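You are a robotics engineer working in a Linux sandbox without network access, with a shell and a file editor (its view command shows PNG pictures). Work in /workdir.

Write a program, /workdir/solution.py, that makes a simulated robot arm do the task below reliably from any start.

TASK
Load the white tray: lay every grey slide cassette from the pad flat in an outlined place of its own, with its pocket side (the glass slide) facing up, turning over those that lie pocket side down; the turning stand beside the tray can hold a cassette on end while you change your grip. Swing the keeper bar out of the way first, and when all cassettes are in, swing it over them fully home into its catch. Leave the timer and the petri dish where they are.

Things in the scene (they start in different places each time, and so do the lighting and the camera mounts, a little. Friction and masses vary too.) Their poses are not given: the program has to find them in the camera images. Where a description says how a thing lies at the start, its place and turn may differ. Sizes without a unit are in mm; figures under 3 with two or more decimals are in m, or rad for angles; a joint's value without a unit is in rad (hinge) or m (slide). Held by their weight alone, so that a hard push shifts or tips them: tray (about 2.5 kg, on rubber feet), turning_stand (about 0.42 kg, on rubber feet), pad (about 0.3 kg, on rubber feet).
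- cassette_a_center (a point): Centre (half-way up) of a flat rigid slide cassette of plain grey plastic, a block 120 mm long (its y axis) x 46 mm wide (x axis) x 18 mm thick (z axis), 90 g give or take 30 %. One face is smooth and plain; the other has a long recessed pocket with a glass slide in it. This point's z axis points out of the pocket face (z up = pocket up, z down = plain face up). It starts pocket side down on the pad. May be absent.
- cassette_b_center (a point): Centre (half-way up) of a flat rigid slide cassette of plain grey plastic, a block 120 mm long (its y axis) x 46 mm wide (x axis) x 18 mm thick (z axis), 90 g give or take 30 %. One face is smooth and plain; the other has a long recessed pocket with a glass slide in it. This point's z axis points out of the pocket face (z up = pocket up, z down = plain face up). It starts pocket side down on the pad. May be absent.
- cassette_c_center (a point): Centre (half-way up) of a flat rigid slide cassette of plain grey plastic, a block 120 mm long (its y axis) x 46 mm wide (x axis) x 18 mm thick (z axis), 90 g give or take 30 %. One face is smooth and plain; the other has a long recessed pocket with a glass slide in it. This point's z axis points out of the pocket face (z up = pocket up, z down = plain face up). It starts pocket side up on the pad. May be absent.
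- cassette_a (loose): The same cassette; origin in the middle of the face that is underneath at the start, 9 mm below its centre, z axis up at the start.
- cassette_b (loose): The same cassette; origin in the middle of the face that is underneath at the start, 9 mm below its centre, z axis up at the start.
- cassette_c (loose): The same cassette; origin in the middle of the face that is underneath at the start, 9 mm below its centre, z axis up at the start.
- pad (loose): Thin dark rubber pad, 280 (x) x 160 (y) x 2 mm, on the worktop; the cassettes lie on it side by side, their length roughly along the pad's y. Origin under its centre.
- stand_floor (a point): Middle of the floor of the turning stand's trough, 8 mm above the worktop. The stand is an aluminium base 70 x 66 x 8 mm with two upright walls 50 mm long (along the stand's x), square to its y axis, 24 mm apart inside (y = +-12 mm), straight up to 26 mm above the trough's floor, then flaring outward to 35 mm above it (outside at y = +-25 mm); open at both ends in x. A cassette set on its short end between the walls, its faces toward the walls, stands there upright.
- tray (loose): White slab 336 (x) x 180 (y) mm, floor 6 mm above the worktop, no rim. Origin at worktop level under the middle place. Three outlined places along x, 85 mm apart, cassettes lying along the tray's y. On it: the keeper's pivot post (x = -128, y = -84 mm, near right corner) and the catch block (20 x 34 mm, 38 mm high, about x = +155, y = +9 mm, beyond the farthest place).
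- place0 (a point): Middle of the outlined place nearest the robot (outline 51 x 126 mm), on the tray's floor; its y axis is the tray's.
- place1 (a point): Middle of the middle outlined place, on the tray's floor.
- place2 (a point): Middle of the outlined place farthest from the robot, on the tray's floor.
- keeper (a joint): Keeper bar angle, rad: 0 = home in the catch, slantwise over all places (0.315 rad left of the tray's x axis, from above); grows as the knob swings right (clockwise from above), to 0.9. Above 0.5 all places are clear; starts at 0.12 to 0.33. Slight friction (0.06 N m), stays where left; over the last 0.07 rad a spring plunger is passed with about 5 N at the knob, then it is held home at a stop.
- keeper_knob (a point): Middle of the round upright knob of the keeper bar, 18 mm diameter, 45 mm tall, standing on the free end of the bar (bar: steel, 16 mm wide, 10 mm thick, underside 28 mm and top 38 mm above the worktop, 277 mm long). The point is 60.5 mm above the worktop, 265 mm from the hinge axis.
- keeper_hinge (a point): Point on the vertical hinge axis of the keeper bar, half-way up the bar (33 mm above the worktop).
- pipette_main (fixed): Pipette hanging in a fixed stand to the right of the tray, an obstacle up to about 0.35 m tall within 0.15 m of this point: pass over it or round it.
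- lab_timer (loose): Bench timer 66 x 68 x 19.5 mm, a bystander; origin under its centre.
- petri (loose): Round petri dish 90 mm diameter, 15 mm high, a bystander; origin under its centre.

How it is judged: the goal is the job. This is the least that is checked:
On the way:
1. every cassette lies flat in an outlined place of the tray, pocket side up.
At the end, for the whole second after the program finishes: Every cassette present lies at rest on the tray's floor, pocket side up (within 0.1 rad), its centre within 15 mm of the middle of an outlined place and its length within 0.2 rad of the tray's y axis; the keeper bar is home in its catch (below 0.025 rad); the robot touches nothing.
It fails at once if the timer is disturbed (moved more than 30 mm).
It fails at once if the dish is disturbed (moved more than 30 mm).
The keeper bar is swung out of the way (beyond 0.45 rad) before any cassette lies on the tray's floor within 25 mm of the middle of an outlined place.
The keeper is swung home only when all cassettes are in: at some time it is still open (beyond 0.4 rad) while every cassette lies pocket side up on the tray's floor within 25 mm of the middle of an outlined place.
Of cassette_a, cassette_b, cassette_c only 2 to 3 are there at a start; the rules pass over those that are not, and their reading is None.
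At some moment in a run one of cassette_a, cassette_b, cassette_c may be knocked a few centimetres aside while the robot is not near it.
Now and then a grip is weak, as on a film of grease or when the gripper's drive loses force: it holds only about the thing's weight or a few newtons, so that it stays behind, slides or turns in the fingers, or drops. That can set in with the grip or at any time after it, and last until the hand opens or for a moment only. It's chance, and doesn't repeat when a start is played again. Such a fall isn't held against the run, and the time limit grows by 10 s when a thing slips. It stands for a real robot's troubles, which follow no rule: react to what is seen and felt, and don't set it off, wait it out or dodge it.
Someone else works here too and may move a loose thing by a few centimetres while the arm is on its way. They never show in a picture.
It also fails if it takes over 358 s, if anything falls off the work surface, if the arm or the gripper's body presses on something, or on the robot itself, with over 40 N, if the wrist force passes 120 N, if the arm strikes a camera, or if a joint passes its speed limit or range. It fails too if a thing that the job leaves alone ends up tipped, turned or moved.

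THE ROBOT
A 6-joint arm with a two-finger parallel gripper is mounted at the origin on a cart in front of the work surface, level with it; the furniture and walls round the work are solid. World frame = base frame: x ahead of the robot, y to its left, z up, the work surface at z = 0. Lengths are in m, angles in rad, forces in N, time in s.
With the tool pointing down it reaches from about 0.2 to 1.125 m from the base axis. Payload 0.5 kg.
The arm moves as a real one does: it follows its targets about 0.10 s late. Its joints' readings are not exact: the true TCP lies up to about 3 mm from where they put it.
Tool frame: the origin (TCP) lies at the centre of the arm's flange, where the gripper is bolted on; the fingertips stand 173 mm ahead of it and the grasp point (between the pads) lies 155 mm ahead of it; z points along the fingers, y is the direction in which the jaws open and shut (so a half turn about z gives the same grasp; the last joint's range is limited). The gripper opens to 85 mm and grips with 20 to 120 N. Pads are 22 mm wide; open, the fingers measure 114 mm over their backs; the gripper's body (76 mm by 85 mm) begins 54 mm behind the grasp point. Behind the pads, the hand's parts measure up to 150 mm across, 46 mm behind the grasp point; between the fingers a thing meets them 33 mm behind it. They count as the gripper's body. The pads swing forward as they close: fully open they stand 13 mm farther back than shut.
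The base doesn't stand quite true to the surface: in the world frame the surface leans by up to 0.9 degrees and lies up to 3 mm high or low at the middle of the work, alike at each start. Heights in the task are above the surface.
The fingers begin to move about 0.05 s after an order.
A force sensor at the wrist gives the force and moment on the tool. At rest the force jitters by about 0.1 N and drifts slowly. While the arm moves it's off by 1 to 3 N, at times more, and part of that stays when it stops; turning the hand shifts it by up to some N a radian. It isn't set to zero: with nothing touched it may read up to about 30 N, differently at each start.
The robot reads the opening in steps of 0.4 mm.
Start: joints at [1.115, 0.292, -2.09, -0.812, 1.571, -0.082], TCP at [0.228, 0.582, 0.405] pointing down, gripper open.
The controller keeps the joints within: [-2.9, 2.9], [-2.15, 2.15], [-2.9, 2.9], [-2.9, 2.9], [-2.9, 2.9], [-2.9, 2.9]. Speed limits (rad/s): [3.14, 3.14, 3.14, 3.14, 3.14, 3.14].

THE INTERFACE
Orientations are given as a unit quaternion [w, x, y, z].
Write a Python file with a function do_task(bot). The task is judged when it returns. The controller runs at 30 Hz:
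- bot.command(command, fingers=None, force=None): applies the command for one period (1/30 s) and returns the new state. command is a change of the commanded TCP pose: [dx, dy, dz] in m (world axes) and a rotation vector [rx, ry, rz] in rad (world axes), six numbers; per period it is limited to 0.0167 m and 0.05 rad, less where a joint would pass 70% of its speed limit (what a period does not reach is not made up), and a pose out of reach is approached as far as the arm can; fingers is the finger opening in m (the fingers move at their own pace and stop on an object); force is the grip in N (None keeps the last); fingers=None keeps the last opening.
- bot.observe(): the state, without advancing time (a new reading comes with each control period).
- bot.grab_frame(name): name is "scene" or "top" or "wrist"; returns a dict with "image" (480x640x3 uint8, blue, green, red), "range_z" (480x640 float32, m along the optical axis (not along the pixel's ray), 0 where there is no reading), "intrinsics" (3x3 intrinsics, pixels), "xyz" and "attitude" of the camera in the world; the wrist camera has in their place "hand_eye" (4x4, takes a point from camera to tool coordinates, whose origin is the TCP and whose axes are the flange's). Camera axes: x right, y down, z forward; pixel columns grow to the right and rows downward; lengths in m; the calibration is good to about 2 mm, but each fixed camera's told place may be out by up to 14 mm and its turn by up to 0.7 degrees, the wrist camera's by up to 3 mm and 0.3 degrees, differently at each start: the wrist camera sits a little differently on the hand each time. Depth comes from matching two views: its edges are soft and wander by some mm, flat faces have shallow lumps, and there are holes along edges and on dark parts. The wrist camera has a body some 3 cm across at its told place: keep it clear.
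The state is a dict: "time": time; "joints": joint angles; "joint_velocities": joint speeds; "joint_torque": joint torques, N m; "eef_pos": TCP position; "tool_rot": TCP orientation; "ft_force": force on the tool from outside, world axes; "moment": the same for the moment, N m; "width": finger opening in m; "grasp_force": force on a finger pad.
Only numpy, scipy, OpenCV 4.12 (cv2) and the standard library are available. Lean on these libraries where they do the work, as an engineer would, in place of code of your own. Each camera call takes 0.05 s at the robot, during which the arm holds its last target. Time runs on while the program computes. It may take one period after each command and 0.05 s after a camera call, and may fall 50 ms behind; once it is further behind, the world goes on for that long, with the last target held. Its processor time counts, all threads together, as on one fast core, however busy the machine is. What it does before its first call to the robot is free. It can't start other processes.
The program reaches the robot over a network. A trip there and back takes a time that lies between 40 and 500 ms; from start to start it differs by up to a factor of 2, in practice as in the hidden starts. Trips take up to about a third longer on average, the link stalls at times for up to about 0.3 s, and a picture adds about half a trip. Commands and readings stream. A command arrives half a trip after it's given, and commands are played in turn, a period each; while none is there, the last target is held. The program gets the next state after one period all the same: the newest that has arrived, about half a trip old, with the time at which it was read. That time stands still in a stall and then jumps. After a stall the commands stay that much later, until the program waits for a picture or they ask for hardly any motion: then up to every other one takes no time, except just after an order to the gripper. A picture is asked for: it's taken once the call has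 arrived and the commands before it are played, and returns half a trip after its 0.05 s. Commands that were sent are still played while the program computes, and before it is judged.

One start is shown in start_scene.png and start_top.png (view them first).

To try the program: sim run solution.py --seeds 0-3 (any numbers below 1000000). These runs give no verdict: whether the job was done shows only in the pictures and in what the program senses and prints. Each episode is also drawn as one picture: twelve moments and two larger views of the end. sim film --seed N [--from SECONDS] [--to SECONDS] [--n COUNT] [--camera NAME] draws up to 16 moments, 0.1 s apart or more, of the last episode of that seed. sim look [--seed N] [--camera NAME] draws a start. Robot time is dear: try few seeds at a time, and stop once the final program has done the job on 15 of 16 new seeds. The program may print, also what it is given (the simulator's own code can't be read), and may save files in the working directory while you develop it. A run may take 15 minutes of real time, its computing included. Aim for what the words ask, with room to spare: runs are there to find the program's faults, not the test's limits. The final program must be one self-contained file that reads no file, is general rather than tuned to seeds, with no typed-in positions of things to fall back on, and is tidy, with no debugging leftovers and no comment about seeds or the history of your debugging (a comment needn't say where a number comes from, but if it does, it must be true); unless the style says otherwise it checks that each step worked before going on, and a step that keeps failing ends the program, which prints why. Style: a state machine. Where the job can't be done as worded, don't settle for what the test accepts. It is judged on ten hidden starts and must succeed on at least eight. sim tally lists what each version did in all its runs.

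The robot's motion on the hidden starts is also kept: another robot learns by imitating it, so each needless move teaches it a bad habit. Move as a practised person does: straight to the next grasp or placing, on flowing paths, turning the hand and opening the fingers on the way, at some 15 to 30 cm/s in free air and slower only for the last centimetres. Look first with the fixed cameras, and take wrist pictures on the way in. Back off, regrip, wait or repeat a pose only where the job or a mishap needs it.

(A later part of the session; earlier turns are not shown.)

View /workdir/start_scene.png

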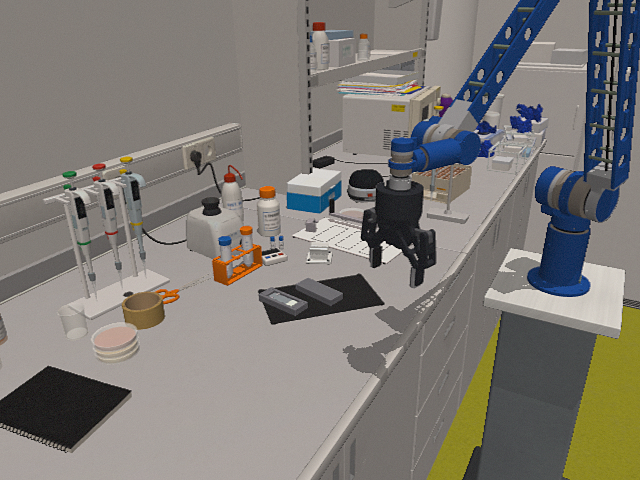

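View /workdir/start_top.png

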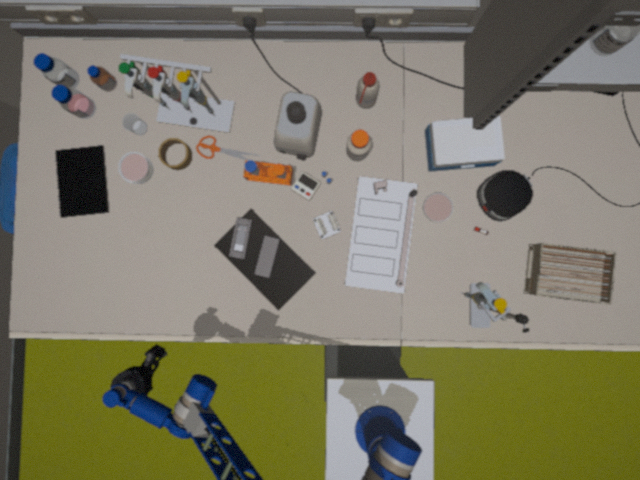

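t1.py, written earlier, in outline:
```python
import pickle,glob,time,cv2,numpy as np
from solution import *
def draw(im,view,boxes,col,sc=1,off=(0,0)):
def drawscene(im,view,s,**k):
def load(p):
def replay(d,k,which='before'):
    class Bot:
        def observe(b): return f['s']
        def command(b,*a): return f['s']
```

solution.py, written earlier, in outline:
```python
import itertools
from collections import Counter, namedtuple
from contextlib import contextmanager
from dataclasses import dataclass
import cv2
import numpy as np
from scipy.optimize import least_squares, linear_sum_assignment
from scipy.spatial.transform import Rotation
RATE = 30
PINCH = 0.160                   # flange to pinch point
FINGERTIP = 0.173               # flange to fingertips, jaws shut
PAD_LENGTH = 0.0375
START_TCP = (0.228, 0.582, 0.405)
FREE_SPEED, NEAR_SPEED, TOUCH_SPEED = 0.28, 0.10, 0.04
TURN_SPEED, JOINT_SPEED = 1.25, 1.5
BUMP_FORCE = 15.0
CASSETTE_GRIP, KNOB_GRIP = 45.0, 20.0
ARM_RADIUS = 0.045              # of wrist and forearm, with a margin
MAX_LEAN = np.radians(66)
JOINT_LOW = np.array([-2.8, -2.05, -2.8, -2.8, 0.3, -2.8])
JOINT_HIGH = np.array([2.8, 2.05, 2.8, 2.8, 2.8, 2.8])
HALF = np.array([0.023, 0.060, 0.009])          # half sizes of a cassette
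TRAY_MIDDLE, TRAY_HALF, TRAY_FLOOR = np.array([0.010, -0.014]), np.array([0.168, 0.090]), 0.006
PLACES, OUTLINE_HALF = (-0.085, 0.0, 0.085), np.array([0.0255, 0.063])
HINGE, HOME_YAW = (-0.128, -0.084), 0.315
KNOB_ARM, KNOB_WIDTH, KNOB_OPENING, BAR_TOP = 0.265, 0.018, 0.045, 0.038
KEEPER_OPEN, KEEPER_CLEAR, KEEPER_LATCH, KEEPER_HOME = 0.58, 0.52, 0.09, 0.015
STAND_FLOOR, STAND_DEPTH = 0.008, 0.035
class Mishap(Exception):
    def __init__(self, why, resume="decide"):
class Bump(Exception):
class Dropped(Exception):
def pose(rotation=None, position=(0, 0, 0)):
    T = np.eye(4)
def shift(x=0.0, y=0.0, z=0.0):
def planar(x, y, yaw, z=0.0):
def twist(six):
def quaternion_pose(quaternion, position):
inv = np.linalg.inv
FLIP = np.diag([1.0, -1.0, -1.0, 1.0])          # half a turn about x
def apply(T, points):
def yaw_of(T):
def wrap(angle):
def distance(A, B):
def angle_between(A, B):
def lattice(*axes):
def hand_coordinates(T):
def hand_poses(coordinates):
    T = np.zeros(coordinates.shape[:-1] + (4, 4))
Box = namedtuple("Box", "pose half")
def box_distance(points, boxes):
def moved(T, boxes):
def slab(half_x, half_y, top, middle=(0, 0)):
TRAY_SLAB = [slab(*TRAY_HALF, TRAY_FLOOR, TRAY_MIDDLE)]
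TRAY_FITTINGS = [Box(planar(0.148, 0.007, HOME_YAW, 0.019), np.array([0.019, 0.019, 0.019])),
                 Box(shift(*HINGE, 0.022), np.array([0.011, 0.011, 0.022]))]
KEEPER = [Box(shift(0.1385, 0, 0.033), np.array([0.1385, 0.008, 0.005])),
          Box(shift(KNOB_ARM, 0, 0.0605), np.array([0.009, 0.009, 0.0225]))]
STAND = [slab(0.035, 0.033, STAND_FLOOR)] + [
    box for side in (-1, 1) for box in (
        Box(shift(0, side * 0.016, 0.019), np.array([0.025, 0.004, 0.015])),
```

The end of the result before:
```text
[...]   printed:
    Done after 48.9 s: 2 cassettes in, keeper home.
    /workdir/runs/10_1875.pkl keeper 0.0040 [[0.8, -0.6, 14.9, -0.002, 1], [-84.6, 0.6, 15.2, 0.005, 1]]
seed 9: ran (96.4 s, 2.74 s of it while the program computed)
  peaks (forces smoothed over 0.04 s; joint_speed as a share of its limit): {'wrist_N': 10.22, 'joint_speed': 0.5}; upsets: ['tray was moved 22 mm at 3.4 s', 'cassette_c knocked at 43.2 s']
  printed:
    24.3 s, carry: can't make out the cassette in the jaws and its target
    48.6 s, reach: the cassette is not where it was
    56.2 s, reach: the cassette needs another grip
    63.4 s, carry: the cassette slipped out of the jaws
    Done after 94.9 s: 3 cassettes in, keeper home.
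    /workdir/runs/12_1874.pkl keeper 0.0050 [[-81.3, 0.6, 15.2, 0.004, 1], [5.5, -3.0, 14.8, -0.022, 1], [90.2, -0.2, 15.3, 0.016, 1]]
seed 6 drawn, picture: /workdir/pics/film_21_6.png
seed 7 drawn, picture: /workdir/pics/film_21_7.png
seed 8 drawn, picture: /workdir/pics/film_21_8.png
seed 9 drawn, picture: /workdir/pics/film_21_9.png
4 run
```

```bash
cd /workdir; python3 show.py runs/12_* 3 19; cp /tmp/a.png /tmp/c.png; cp /tmp/b.png /tmp/d.png; python3 show.py runs/11_* 0 16
```

View /tmp/a.png

View /tmp/c.png

```text
0.0 survey 
0.0 open_keeper 
7.4 reach [478.  410.   16.1] [8. 0. 0.] open 0.06 tray
11.0 grasp [461.3 401.5  16.4] [5. 0. 0.] open 0.06 tray
12.6 carry 
15.2 set_down [505.5  36.2  20. ] [-87.   0.   0.] open 0.068 tray
16.4 reach [401.8 301.   21. ] [ 13. -35.  -0.] open 0.068 stand
19.4 grasp [401.4 302.   20.9] [ 14. -35.  -0.] open 0.068 stand
21.1 carry 
24.3 PRINT 24.3 s, carry: can't make out the cassette in the jaws and its target
24.3 carry 
25.6 set_down [449.  197.8  97.8] [-53.  55.   0.] open 0.068 stand
27.4 reach [438.1 212.4  96. ] [-53. -55.  -0.] open 0.068 tray
30.5 grasp [437.3 210.3  96.7] [-54. -55.   1.] open 0.068 tray
31.9 carry 
34.7 set_down [422.3   6.   25.3] [-87.  35.   0.] open 0.068 tray
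36.1 reach [476.2 479.5  20.5] [  4. -35.   0.] open 0.068 stand
39.5 grasp [478.6 478.1  20.9] [  4. -35.   0.] open 0.068 stand
41.0 carry 
43.9 set_down [449.4 196.7  96.5] [-54.  55.   0.] open 0.068 stand
45.4 reach [438.7 211.5  96. ] [-54. -65.  -0.] open 0.068 tray
48.6 PRINT 48.6 s, reach: the cassette is not where it was
48.6 search 
53.9 reach [450.5 194.9  99.2] [-53.  55.   0.] open 0.068 stand
56.2 PRINT 56.2 s, reach: the cassette needs another grip
56.2 reach [440.7 212.   95.2] [-55. -65.   2.] open 0.068 tray
59.1 grasp [436.8 209.1  96.7] [-54. -65.   1.] open 0.068 tray
60.8 carry 
63.4 PRINT 63.4 s, carry: the cassette slipped out of the jaws
63.4 search 
65.6 reach [526.6  59.7  20.3] [-153.   -0.   -0.] open 0.068 tray
67.7 grasp [526.1  59.2  20.4] [-155.   -0.   -0.] open 0.068 tray
69.4 carry 
71.6 set_down [593.2  14.2  18.5] [-87.  -0.  -0.] open 0.06 tray
72.9 reach [446.7 118.8  20.5] [-78.   0.   0.] open 0.06 tray
75.1 grasp [450.8 116.5  20.5] [-81.   0.   0.] open 0.06 tray
76.8 carry 
78.4 set_down [504.6  77.7  20.2] [-87.  -0.   0.] open 0.068 tray
79.9 reach [415.8  33.7  20.4] [-81.  -0.   0.] open 0.068 tray
81.8 grasp [415.7  34.2  20.4] [-81.   0.  -0.] open 0.068 tray
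83.4 carry 
84.8 set_down [420.5  31.8  20.2] [-87.   0.  -0.] open 0.068 tray
85.9 check_load 
88.7 close_keeper 
92.7 inspect 
94.9 PRINT Done after 94.9 s: 3 cassettes in, keeper home.
94.9 PRINT /workdir/runs/12_1874.pkl keeper 0.0050 [[-81.3, 0.6, 15.2, 0.004, 1], [5.5, -3.0, 14.8, -0.022, 1], [90.2, -0.2, 15.3, 0.016, 1]]
0.0 survey 
0.0 open_keeper 
7.8 reach [414.  402.   20.5] [180. -35.   0.] open 0.068 stand
11.9 grasp [415.6 403.1  20.8] [181. -35.   0.] open 0.068 stand
13.5 carry 
16.2 set_down [416.7 215.4  97.3] [130.  55.   0.] open 0.068 stand
17.8 reach [428.8 200.8  96. ] [130. -55.   0.] open 0.068 tray
20.8 grasp [430.6 202.7  96.2] [128. -55.   1.] open 0.068 tray
22.3 carry 
25.1 set_down [471.3 -35.3  25.7] [86. 35. -0.] open 0.068 tray
26.4 reach [386.1 316.9  20.7] [184. -35.   1.] open 0.068 stand
29.6 grasp [384.8 316.4  20.7] [184. -35.   1.] open 0.068 stand
31.1 carry 
33.9 set_down [417.2 215.4  97.1] [130.  55.   0.] open 0.068 stand
35.4 reach [429.  201.1  96. ] [130. -55.   0.] open 0.068 tray
38.5 grasp [429.4 200.8  96.1] [129. -56.   1.] open 0.068 tray
40.0 carry 
42.7 set_down [556.  -41.2  26.1] [86. 34. -0.] open 0.068 tray
44.1 check_load 
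46.7 inspect 
48.9 PRINT 48.9 s, inspect: a cassette is not in its place
48.9 nudge 
52.7 PRINT 52.7 s, nudge: a cassette was hemmed in and had to be pushed
52.7 reach [469.5 -85.4  20.3] [84. -0.  0.] open 0.068 tray
55.4 PRINT 55.4 s, reach: no room for the fingers at this cassette
55.4 nudge 
57.0 PRINT 57.0 s, nudge: the cassettes lie otherwise than thought
57.0 search 
58.3 reach [462.9 -84.2  20.2] [83. -0. -0.] open 0.068 tray
59.9 grasp [430.  -57.9  20.2] [82. -0.  0.] open 0.068 tray
61.9 PRINT 61.9 s, grasp: the fingers bumped on the way in
61.9 reach [430.  -57.9  20.2] [82. -0.  0.] open 0.068 tray
62.9 grasp [431.3 -58.9  20.3] [83.  0.  0.] open 0.068 tray
64.5 PRINT 64.5 s, grasp: the fingers bumped on the way in
64.5 reach [431.3 -58.9  20.3] [83.  0.  0.] open 0.068 tray
65.5 grasp [426.7 -58.5  20.3] [82. -0.  0.] open 0.068 tray
67.1 PRINT 67.1 s, grasp: the fingers bumped on the way in
67.1 reach [426.7 -58.5  20.3] [82. -0.  0.] open 0.068 tray
68.1 grasp [424.5 -58.   20.3] [84. -0.  0.] open 0.068 tray
69.7 PRINT 69.7 s, grasp: the fingers bumped on the way in
69.7 reach [424.5 -58.   20.3] [84. -0.  0.] open 0.068 tray
70.8 grasp [420.8 -57.3  20.2] [84.  0.  0.] open 0.068 tray
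72.3 PRINT 72.3 s, grasp: the fingers bumped on the way in
72.3 reach [420.8 -57.3  20.2] [84.  0.  0.] open 0.068 tray
73.4 grasp [417.9 -57.8  20.2] [86. -0.  0.] open 0.068 tray
75.0 PRINT 75.0 s, grasp: the fingers bumped on the way in
75.0 PRINT Stopped: grasp keeps failing: the fingers bumped on the way in
75.0 PRINT /workdir/runs/11_1872.pkl keeper 0.5624 [[-138.6, 1.7, 15.2, 0.0, 1], [-165.3, -229.5, 11.3, -0.997, -1]]
```

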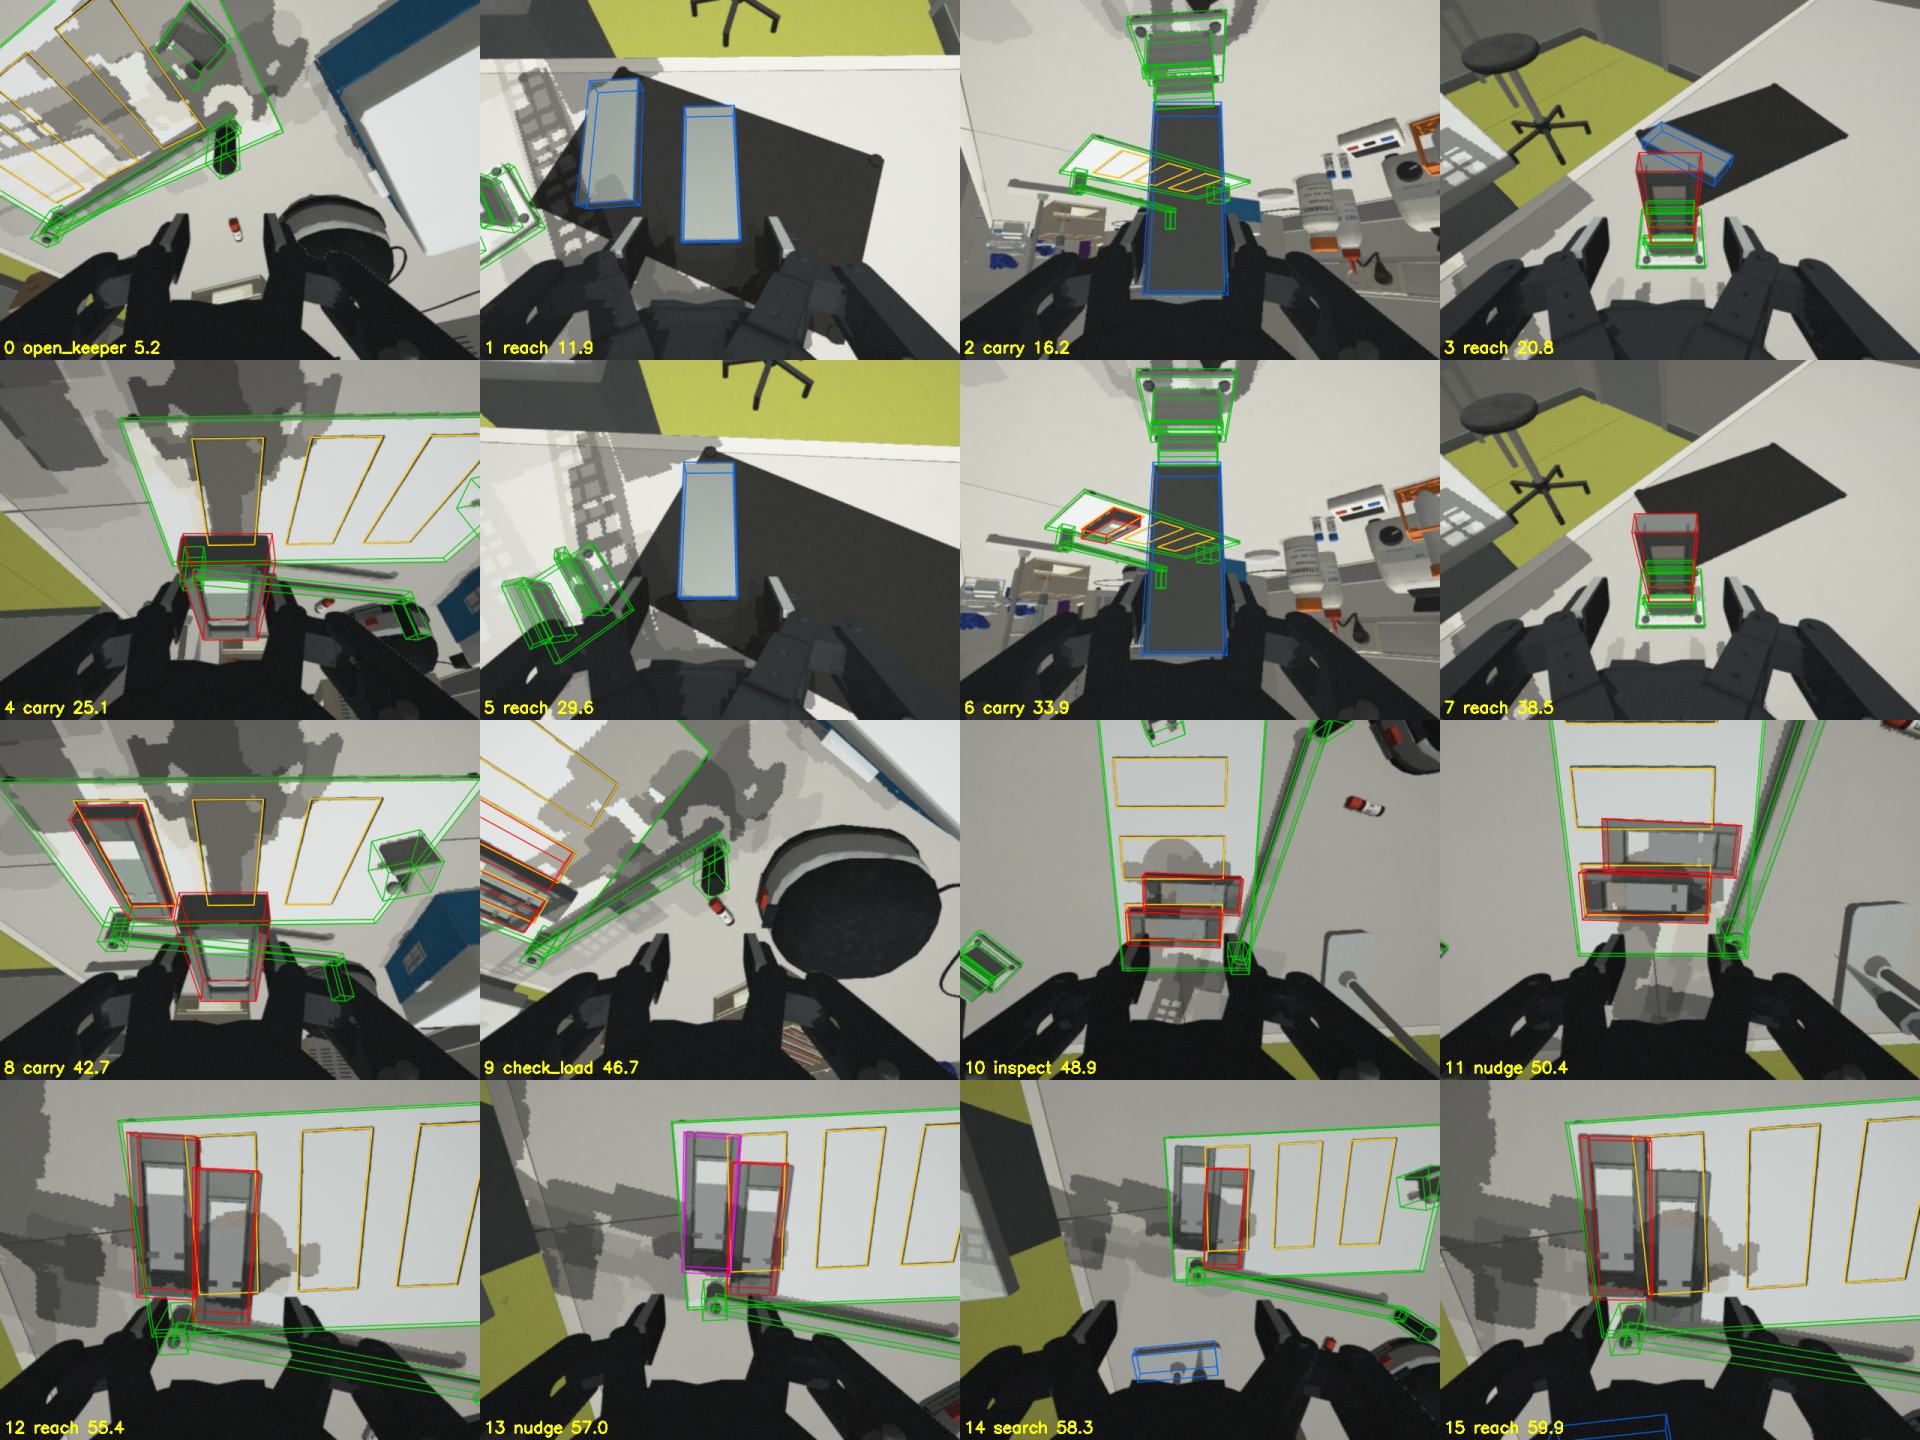

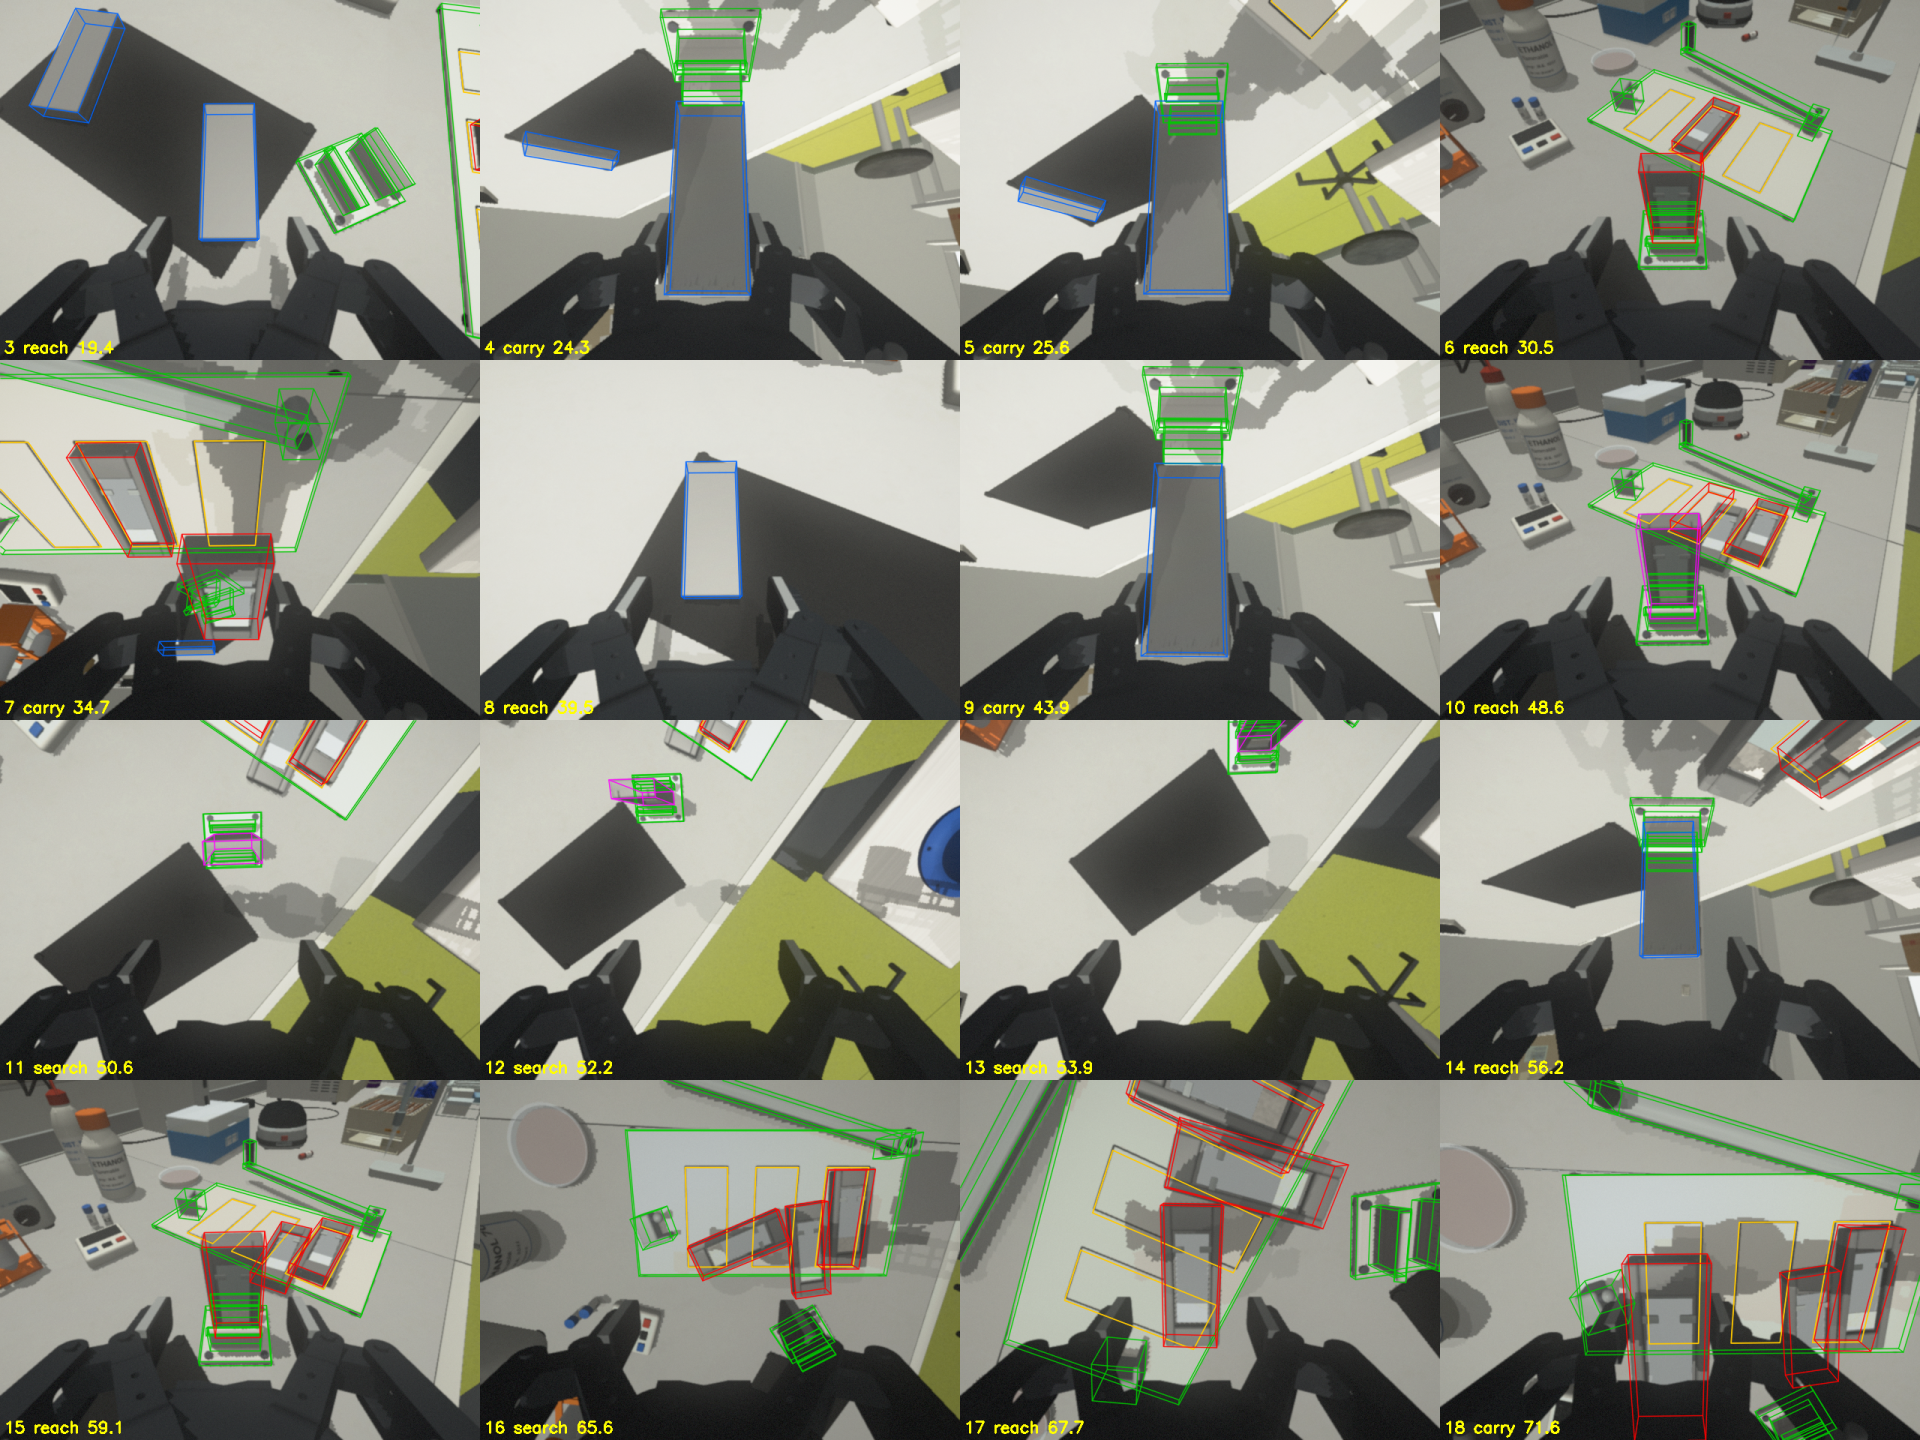

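```bash
cd /workdir; cat > t8.py <<'E'
from t1 import *
import solution as S,sys
np.set_printoptions(suppress=True,precision=3,linewidth=200)
fc=S.fit_cassette
def fit(p,st):
    T=fc(p,st);print('     fit',T[:3,3],T[:3,1],'z',T[2,2].round(2),'pre',np.ravel(support(V,st[None])),'post',np.ravel(support(V,T[None])),stands_alone(V,T),enough_in_view(V,T));return T
S.fit_cassette=fit
for a in sys.argv[1:]:
    r,k=a.split(':');d=load(glob.glob('runs/%s_*'%r)[0]);s,V,arm=replay(d,int(k));print(a,[c.pose[:3,3] for c in s.cassettes],'stand',s.update_stand(V));print('   seen',len(s.update_cassettes(V)))
E
python3 t8.py 11:12 11:13 11:14 11:15 12:4 12:10 12:11 12:12 12:13
cat > t9.py <<'E'
from t1 import *
np.set_printoptions(suppress=True,precision=1,linewidth=200)
for r in range(5,13):
  d=load(glob.glob('runs/%s_*'%r)[0])
  for k,sh in enumerate(d['shots']):
    st=d['frames'][sh['i']]['state']
    if np.allclose(sh['before']['tray'],sh['after']['tray']) or k>14 and st!='inspect': continue
    f=d['frames'][sh['i']];v=View(f,sh['camera'],4);T=sh['after']['tray'];o=[]
    for p in PLACES:
      for sgn in(-1,1):
        x,y=np.mgrid[-4:4.1:.25,-50:50]/1000;P=apply(T,np.dstack([x+p+sgn*.0255,y,0*x+.006]));g=np.median(v.grey_at(P),1);c=np.minimum(g[:3].mean(),g[-3:].mean())
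        w=np.maximum(c-g-.08*c,0);o.append((w@x[:,0]/w.sum()*1e3) if w.max()>.15*c and v.project(P)[3].all() else np.nan)
    print(r,k,st,np.degrees(hand_coordinates(sh['hand'])[3:5]).round(),np.array(o),'n',sh['bench'][:2,2]*1e3,'tx %.1f'%(T[0,3]*1e3),np.array([(inv(T)@c[0])[0,3]*1e3 for c in sh['after']['cassettes'] if abs(c[0][2,3]-.015)<.002]))
E
python3 t9.py
```

```text
11:12 [array([ 0.469, -0.085,  0.015]), array([ 0.465, -0.062,  0.015])] stand False
     fit [ 0.466 -0.084  0.015] [-0.158 -0.987 -0.001] z 1.0 pre [159   0] post [156   4] True True
     fit [ 0.426 -0.057  0.015] [-0.163 -0.987 -0.   ] z 1.0 pre [146   0] post [144  13] True True
   seen 2
11:13 [array([ 0.466, -0.084,  0.015]), array([ 0.426, -0.057,  0.015])] stand False
     fit [ 0.465 -0.083  0.015] [0.137 0.991 0.   ] z 1.0 pre [152   4] post [153   3] True True
     fit [ 0.427 -0.057  0.015] [-0.159 -0.987 -0.   ] z 1.0 pre [150  10] post [152   8] True True
     fit [ 0.426 -0.058  0.016] [-0.164 -0.986 -0.02 ] z 1.0 pre [150  10] post [141  19] True True
   seen 1
11:14 [array([ 0.465, -0.083,  0.015]), array([ 0.426, -0.057,  0.015])] stand False
     fit [ 0.463 -0.084  0.015] [0.125 0.992 0.001] z 1.0 pre [152   7] post [145  15] True True
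     fit [ 0.427 -0.056  0.015] [-0.153 -0.988  0.001] z 1.0 pre [154   2] post [156   4] True True
     fit [ 0.695 -0.302  0.07 ] [ 0.105 -0.225  0.969] z 0.25 pre [91 21] post [88 17] True True
     fit [ 0.376 -0.287  0.011] [ 1.     0.007 -0.   ] z 1.0 pre [141   3] post [171   0] True True
     fit [ 0.744 -0.305  0.072] [ 0.71  -0.276  0.647] z 0.23 pre [31  4] post [38  4] True False
     fit [ 0.731 -0.31   0.103] [ 0.852 -0.059  0.52 ] z 0.6 pre [26  3] post [28  2] True False
   seen 2
11:15 [array([ 0.463, -0.084,  0.015]), array([ 0.376, -0.287,  0.011])] stand False
     fit [ 0.43  -0.058  0.015] [-0.144 -0.99  -0.001] z 1.0 pre [158   1] post [150   7] True True
     fit [ 0.467 -0.085  0.015] [0.139 0.99  0.001] z 1.0 pre [147  13] post [152   8] True True
   seen 1
12:4 [array([0.429, 0.309, 0.011]), array([0.505, 0.037, 0.015]), array([0.505, 0.48 , 0.011])] stand False
     fit [0.449 0.197 0.13 ] [0.024 0.026 0.999] z 0.01 pre [141   7] post [146   4] True True
     fit [0.504 0.481 0.011] [-0.998 -0.062 -0.003] z -1.0 pre [198  14] post [194  17] True True
   seen 1
12:10 [array([0.421, 0.034, 0.015]), array([0.508, 0.036, 0.015]), array([0.444, 0.204, 0.068])] stand False
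     fit [0.445 0.204 0.069] [ 0.003  0.005 -1.   ] z 0.0 pre [146   4] post [130  17] True True
     fit [0.42  0.033 0.015] [-0.073  0.997  0.003] z 1.0 pre [160  19] post [162  16] True True
     fit [0.46  0.073 0.015] [ 0.201 -0.98  -0.011] z 1.0 pre [130   4] post [153   5] True True
     fit [0.444 0.204 0.069] [ 0.008 -0.004 -1.   ] z -0.01 pre [134  14] post [133  16] True True
     fit [0.471 0.079 0.016] [ 0.086  0.996 -0.013] z 1.0 pre [98 31] post [107  30] True True
   seen 1
12:11 [array([0.421, 0.034, 0.015]), array([0.508, 0.036, 0.015]), array([0.444, 0.204, 0.068])] stand True
     fit [0.434 0.079 0.014] [ 0.813  0.583 -0.001] z 1.0 pre [162  34] post [166  36] True True
     fit [0.442 0.202 0.069] [-0.005  0.005  1.   ] z 0.01 pre [22  1] post [16  5] True True
   seen 0
12:12 [array([0.421, 0.034, 0.015]), array([0.508, 0.036, 0.015]), array([0.444, 0.204, 0.068])] stand True
     fit [0.419 0.034 0.014] [-0.086  0.996  0.021] z 1.0 pre [52  1] post [56  0] True False
     fit [0.028 0.006 0.066] [-0.176 -0.122  0.977] z 0.21 pre [34  6] post [30  4] True False
     fit [0.442 0.206 0.069] [ 0.042 -0.046  0.998] z -0.06 pre [37  7] post [34  6] True True
   seen 0
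12:13 [array([0.421, 0.034, 0.015]), array([0.508, 0.036, 0.015]), array([0.444, 0.204, 0.068])] stand True
     fit [0.445 0.202 0.071] [ 0.006 -0.004 -1.   ] z -0.01 pre [88  0] post [138   2] True True
   seen 1
5 0 open_keeper [ 7. 12.] [nan nan nan 0.5 0.5 0.3] n [  8.4 -15.5] tx 562.3 []
5 2 carry [-92.  -0.] [ 0.4  0.3  nan  1.5  0.  -0. ] n [  7.9 -14.5] tx 562.8 []
5 6 carry [88. 35.] [ 0.3  0.2  0.4 -0.6 -0.   nan] n [ 10.9 -13.3] tx 562.6 [0.4]
5 7 inspect [-2.  0.] [nan nan nan nan 1.3 1.1] n [  7.3 -14.9] tx 561.0 [-83.5   1.4]
5 8 close_keeper [-2. -0.] [ 2.5  nan  nan  nan -1.2 -1.3] n [  8.  -14.9] tx 559.3 [-85.9  -1.1]
5 9 close_keeper [-1. -0.] [nan nan nan nan 2.2 2. ] n [  7.6 -14.6] tx 556.0 [-82.8   2.3]
6 0 open_keeper [ 7. -0.] [nan nan nan nan 0.3 0.2] n [  9.5 -17.2] tx 518.5 []
6 2 carry [-87.   0.] [0.6 0.6 nan nan 0.3 0.3] n [  5.1 -16.3] tx 519.6 []
6 6 carry [-87.  35.] [0.4 0.3 0.3 nan 0.2 nan] n [  1.8 -17.8] tx 520.0 [2.8]
6 7 inspect [ 3. -0.] [ nan  nan  nan -1.2 -0.4 -0.3] n [  9.  -17.2] tx 519.4 [-84.7   1.7]
6 8 close_keeper [ 3. -0.] [ nan  nan  nan -0.   0.1 -0.1] n [  9.8 -17.4] tx 517.5 [-84.4  -5.5]
6 9 open_keeper [22. -0.] [nan nan nan 0.3 0.2 0.1] n [ 10.5 -16.6] tx 518.2 [-84.4  -6.2]
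6 10 reach [-85.  -0.] [nan nan nan 0.7 0.6 0.6] n [  5.1 -17. ] tx 518.9 [-83.7  -5. ]
6 11 carry [-87.   0.] [nan nan nan nan 0.1 0.3] n [  4.4 -16.3] tx 519.2 [-83.9]
6 12 inspect [ 3. -0.] [ nan  nan  nan -1.1 -0.2 -0.3] n [  8.8 -18. ] tx 518.6 [-84.6   1.5]
6 13 close_keeper [ 3. -0.] [ nan  nan  nan -0.7  0.4  0.3] n [  9.9 -17. ] tx 513.0 [-84.2   2.5]
6 14 close_keeper [5. 0.] [ nan  nan  nan -0.2  0.7  0.7] n [  9.4 -17.4] tx 511.6 [-83.5   2.7]
7 0 open_keeper [11. -0.] [nan nan 0.7 0.5 0.3 0.1] n [ 10.  -15.8] tx 541.8 []
7 2 carry [-87.  -0.] [0.4 0.3 nan 0.4 0.1 0.1] n [  5.5 -16.1] tx 542.9 []
7 7 carry [92. 35.] [-0.5 -0.6  nan -1.5 -0.8  nan] n [ 16.2 -11.4] tx 541.7 [-0.1]
7 8 inspect [3. 0.] [nan nan nan nan 0.6 0.6] n [  9.2 -16.1] tx 540.8 [  0.4 -83.7]
7 9 close_keeper [ 3. -0.] [ nan  nan  nan  nan -0.2 -0.3] n [  9.9 -15.8] tx 541.2 [ -0.1 -84.6]
8 0 open_keeper [11. -0.] [ nan  nan  nan -0.7 -0.5 -0.3] n [ 10.2 -16.2] tx 521.7 []
8 2 carry [-89.   0.] [0.1 0.4 nan 1.7 1.  1.4] n [  5.4 -16.6] tx 521.7 []
8 6 carry [-89.  35.] [ 0.3  0.6  nan -0.3  1.1  nan] n [  1.  -16.6] tx 522.1 [0.1]
8 7 inspect [ 1. -0.] [nan nan nan nan 1.3 1.5] n [  8.8 -16.7] tx 520.3 [-83.6  -0.2]
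8 8 close_keeper [ 1. -0.] [0.1 0.5 nan nan 0.9 1.1] n [  9.7 -16.3] tx 515.9 [-66.7  -0.5]
8 9 open_keeper [18. -0.] [ nan  nan  nan -0.8 -0.6 -0.3] n [  9.9 -16. ] tx 517.5 [-68.4  -0.5]
8 10 reach [-89.  -0.] [0.7 1.  2.2 nan 1.5 nan] n [  5.1 -16.4] tx 517.2 [-67.5   0.4]
8 11 carry [-87.   0.] [-1.8 -1.5  1.4 -0.9  nan  nan] n [  4.7 -15.8] tx 518.7 [-1.9]
8 12 inspect [ 3. -0.] [0.1 0.3 nan nan 1.  nan] n [  9.5 -16.3] tx 516.2 [88.2 -0.6]
8 13 close_keeper [ 3. -0.] [ 1.9  2.   nan -2.5  2.6 -2.6] n [ 10.1 -16.1] tx 509.3 [90.4  0.9]
8 14 close_keeper [ 5. -0.] [1.1 1.3 nan nan 1.9 nan] n [  9.8 -16. ] tx 509.0 [89.5  0.5]
9 0 open_keeper [11. -0.] [ nan  nan  nan -0.6 -0.5 -0.2] n [  9.9 -16.3] tx 521.7 []
9 2 carry [-89.   0.] [0.2 0.5 nan 1.4 1.1 1.4] n [  5.3 -16.4] tx 521.8 []
9 6 carry [-90.  35.] [ 0.8  1.   nan -0.2  1.6  nan] n [  1.3 -16.7] tx 521.7 [0.4]
9 7 check_load [-14.  -0.] [ nan  nan  nan  nan  nan -0.4] n [  8.3 -17.1] tx 521.5 [  0.4 -85. ]
9 8 inspect [ 1. -0.] [-0.2  0.2  nan  nan  0.6  0.8] n [  9.7 -16.8] tx 520.9 [ -0.7 -68.9]
9 9 reach [89. -0.] [1.2 1.6 1.7 nan 2.1 2.3] n [ 11.3 -12.7] tx 520.5 [  0.3 -68.1]
9 10 carry [91. -0.] [-1.9 -1.6  0.7 -1.2  nan -1.8] n [ 10.2 -12.3] tx 522.8 [-2.5]
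9 11 check_load [-12.  -0.] [nan nan nan nan nan nan] n [  9.7 -17.2] tx 521.3 [-2.5 85. ]
9 12 inspect [1. 0.] [ nan  nan  nan -0.1  nan -0.1] n [  9.5 -16.5] tx 516.8 [ 3.2 92.5]
10 0 open_keeper [ 2. -0.] [ nan  nan  nan -0.2 -0.1  0.1] n [  8.3 -12.3] tx 531.0 []
10 2 carry [88.  0.] [0.4 0.5 nan nan 0.7 0.8] n [  6.8 -12.9] tx 531.5 []
10 6 carry [-92.  35.] [1.  0.9 1.1 1.1 1.4 nan] n [  6.5 -16.2] tx 531.0 [5.1]
10 7 reach [-92.  -0.] [nan nan nan nan nan nan] n [  9.  -15.2] tx 532.0 [  5.5 -86.6]
10 8 carry [-92.  -0.] [0.8 0.2 nan nan 0.4 0.6] n [  9.5 -15.5] tx 531.5 [-86.7]
10 9 check_load [-17.   0.] [nan nan nan nan nan  0.] n [  8.2 -12.6] tx 531.1 [  0.  -86.7]
10 10 inspect [-2. -0.] [ nan  nan  nan -2.   2.4  2.5] n [  9.2 -12.3] tx 528.7 [  0.8 -84.6]
11 0 open_keeper [58. 25.] [ nan  nan -0.3 -0.3 -0.3 -0.1] n [ 13.2 -13.1] tx 554.2 []
11 4 carry [86. 35.] [1.1 0.8 1.1 1.2 1.1 nan] n [ 13.4 -11.5] tx 554.4 []
11 8 carry [86. 35.] [0.1 nan 1.  0.8 1.2 1.2] n [ 14.2 -11. ] tx 554.2 [-85.2]
11 9 check_load [38. 25.] [nan nan nan nan nan nan] n [ 12.7 -15.5] tx 552.9 [ -0.  -85.2]
11 10 inspect [-3.  0.] [-0.3  nan  nan  1.4  1.4  1.4] n [  9.8 -14.3] tx 553.0 [-42.9 -88. ]
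11 12 reach [84. -0.] [nan nan 1.  1.  1.1 nan] n [  7.5 -11.1] tx 554.3 [ -86.7 -128.8]
12 0 open_keeper [ 9. -0.] [ nan  nan  nan -0.6  nan -0.2] n [  5.1 -14.6] tx 505.5 []
12 2 carry [-87.   0.] [-0.5 -0.2  nan  1.   0.5  0.9] n [  7.9 -11.3] tx 505.5 []
12 7 carry [-88.  35.] [0.9 1.2 1.5 nan 1.9 nan] n [  2. -12.] tx 505.7 [1.8]
12 24 inspect [ 3. -0.] [nan nan nan nan nan nan] n [  5.3 -14.4] tx 502.2 [-81.3   5.5  90.2]
```

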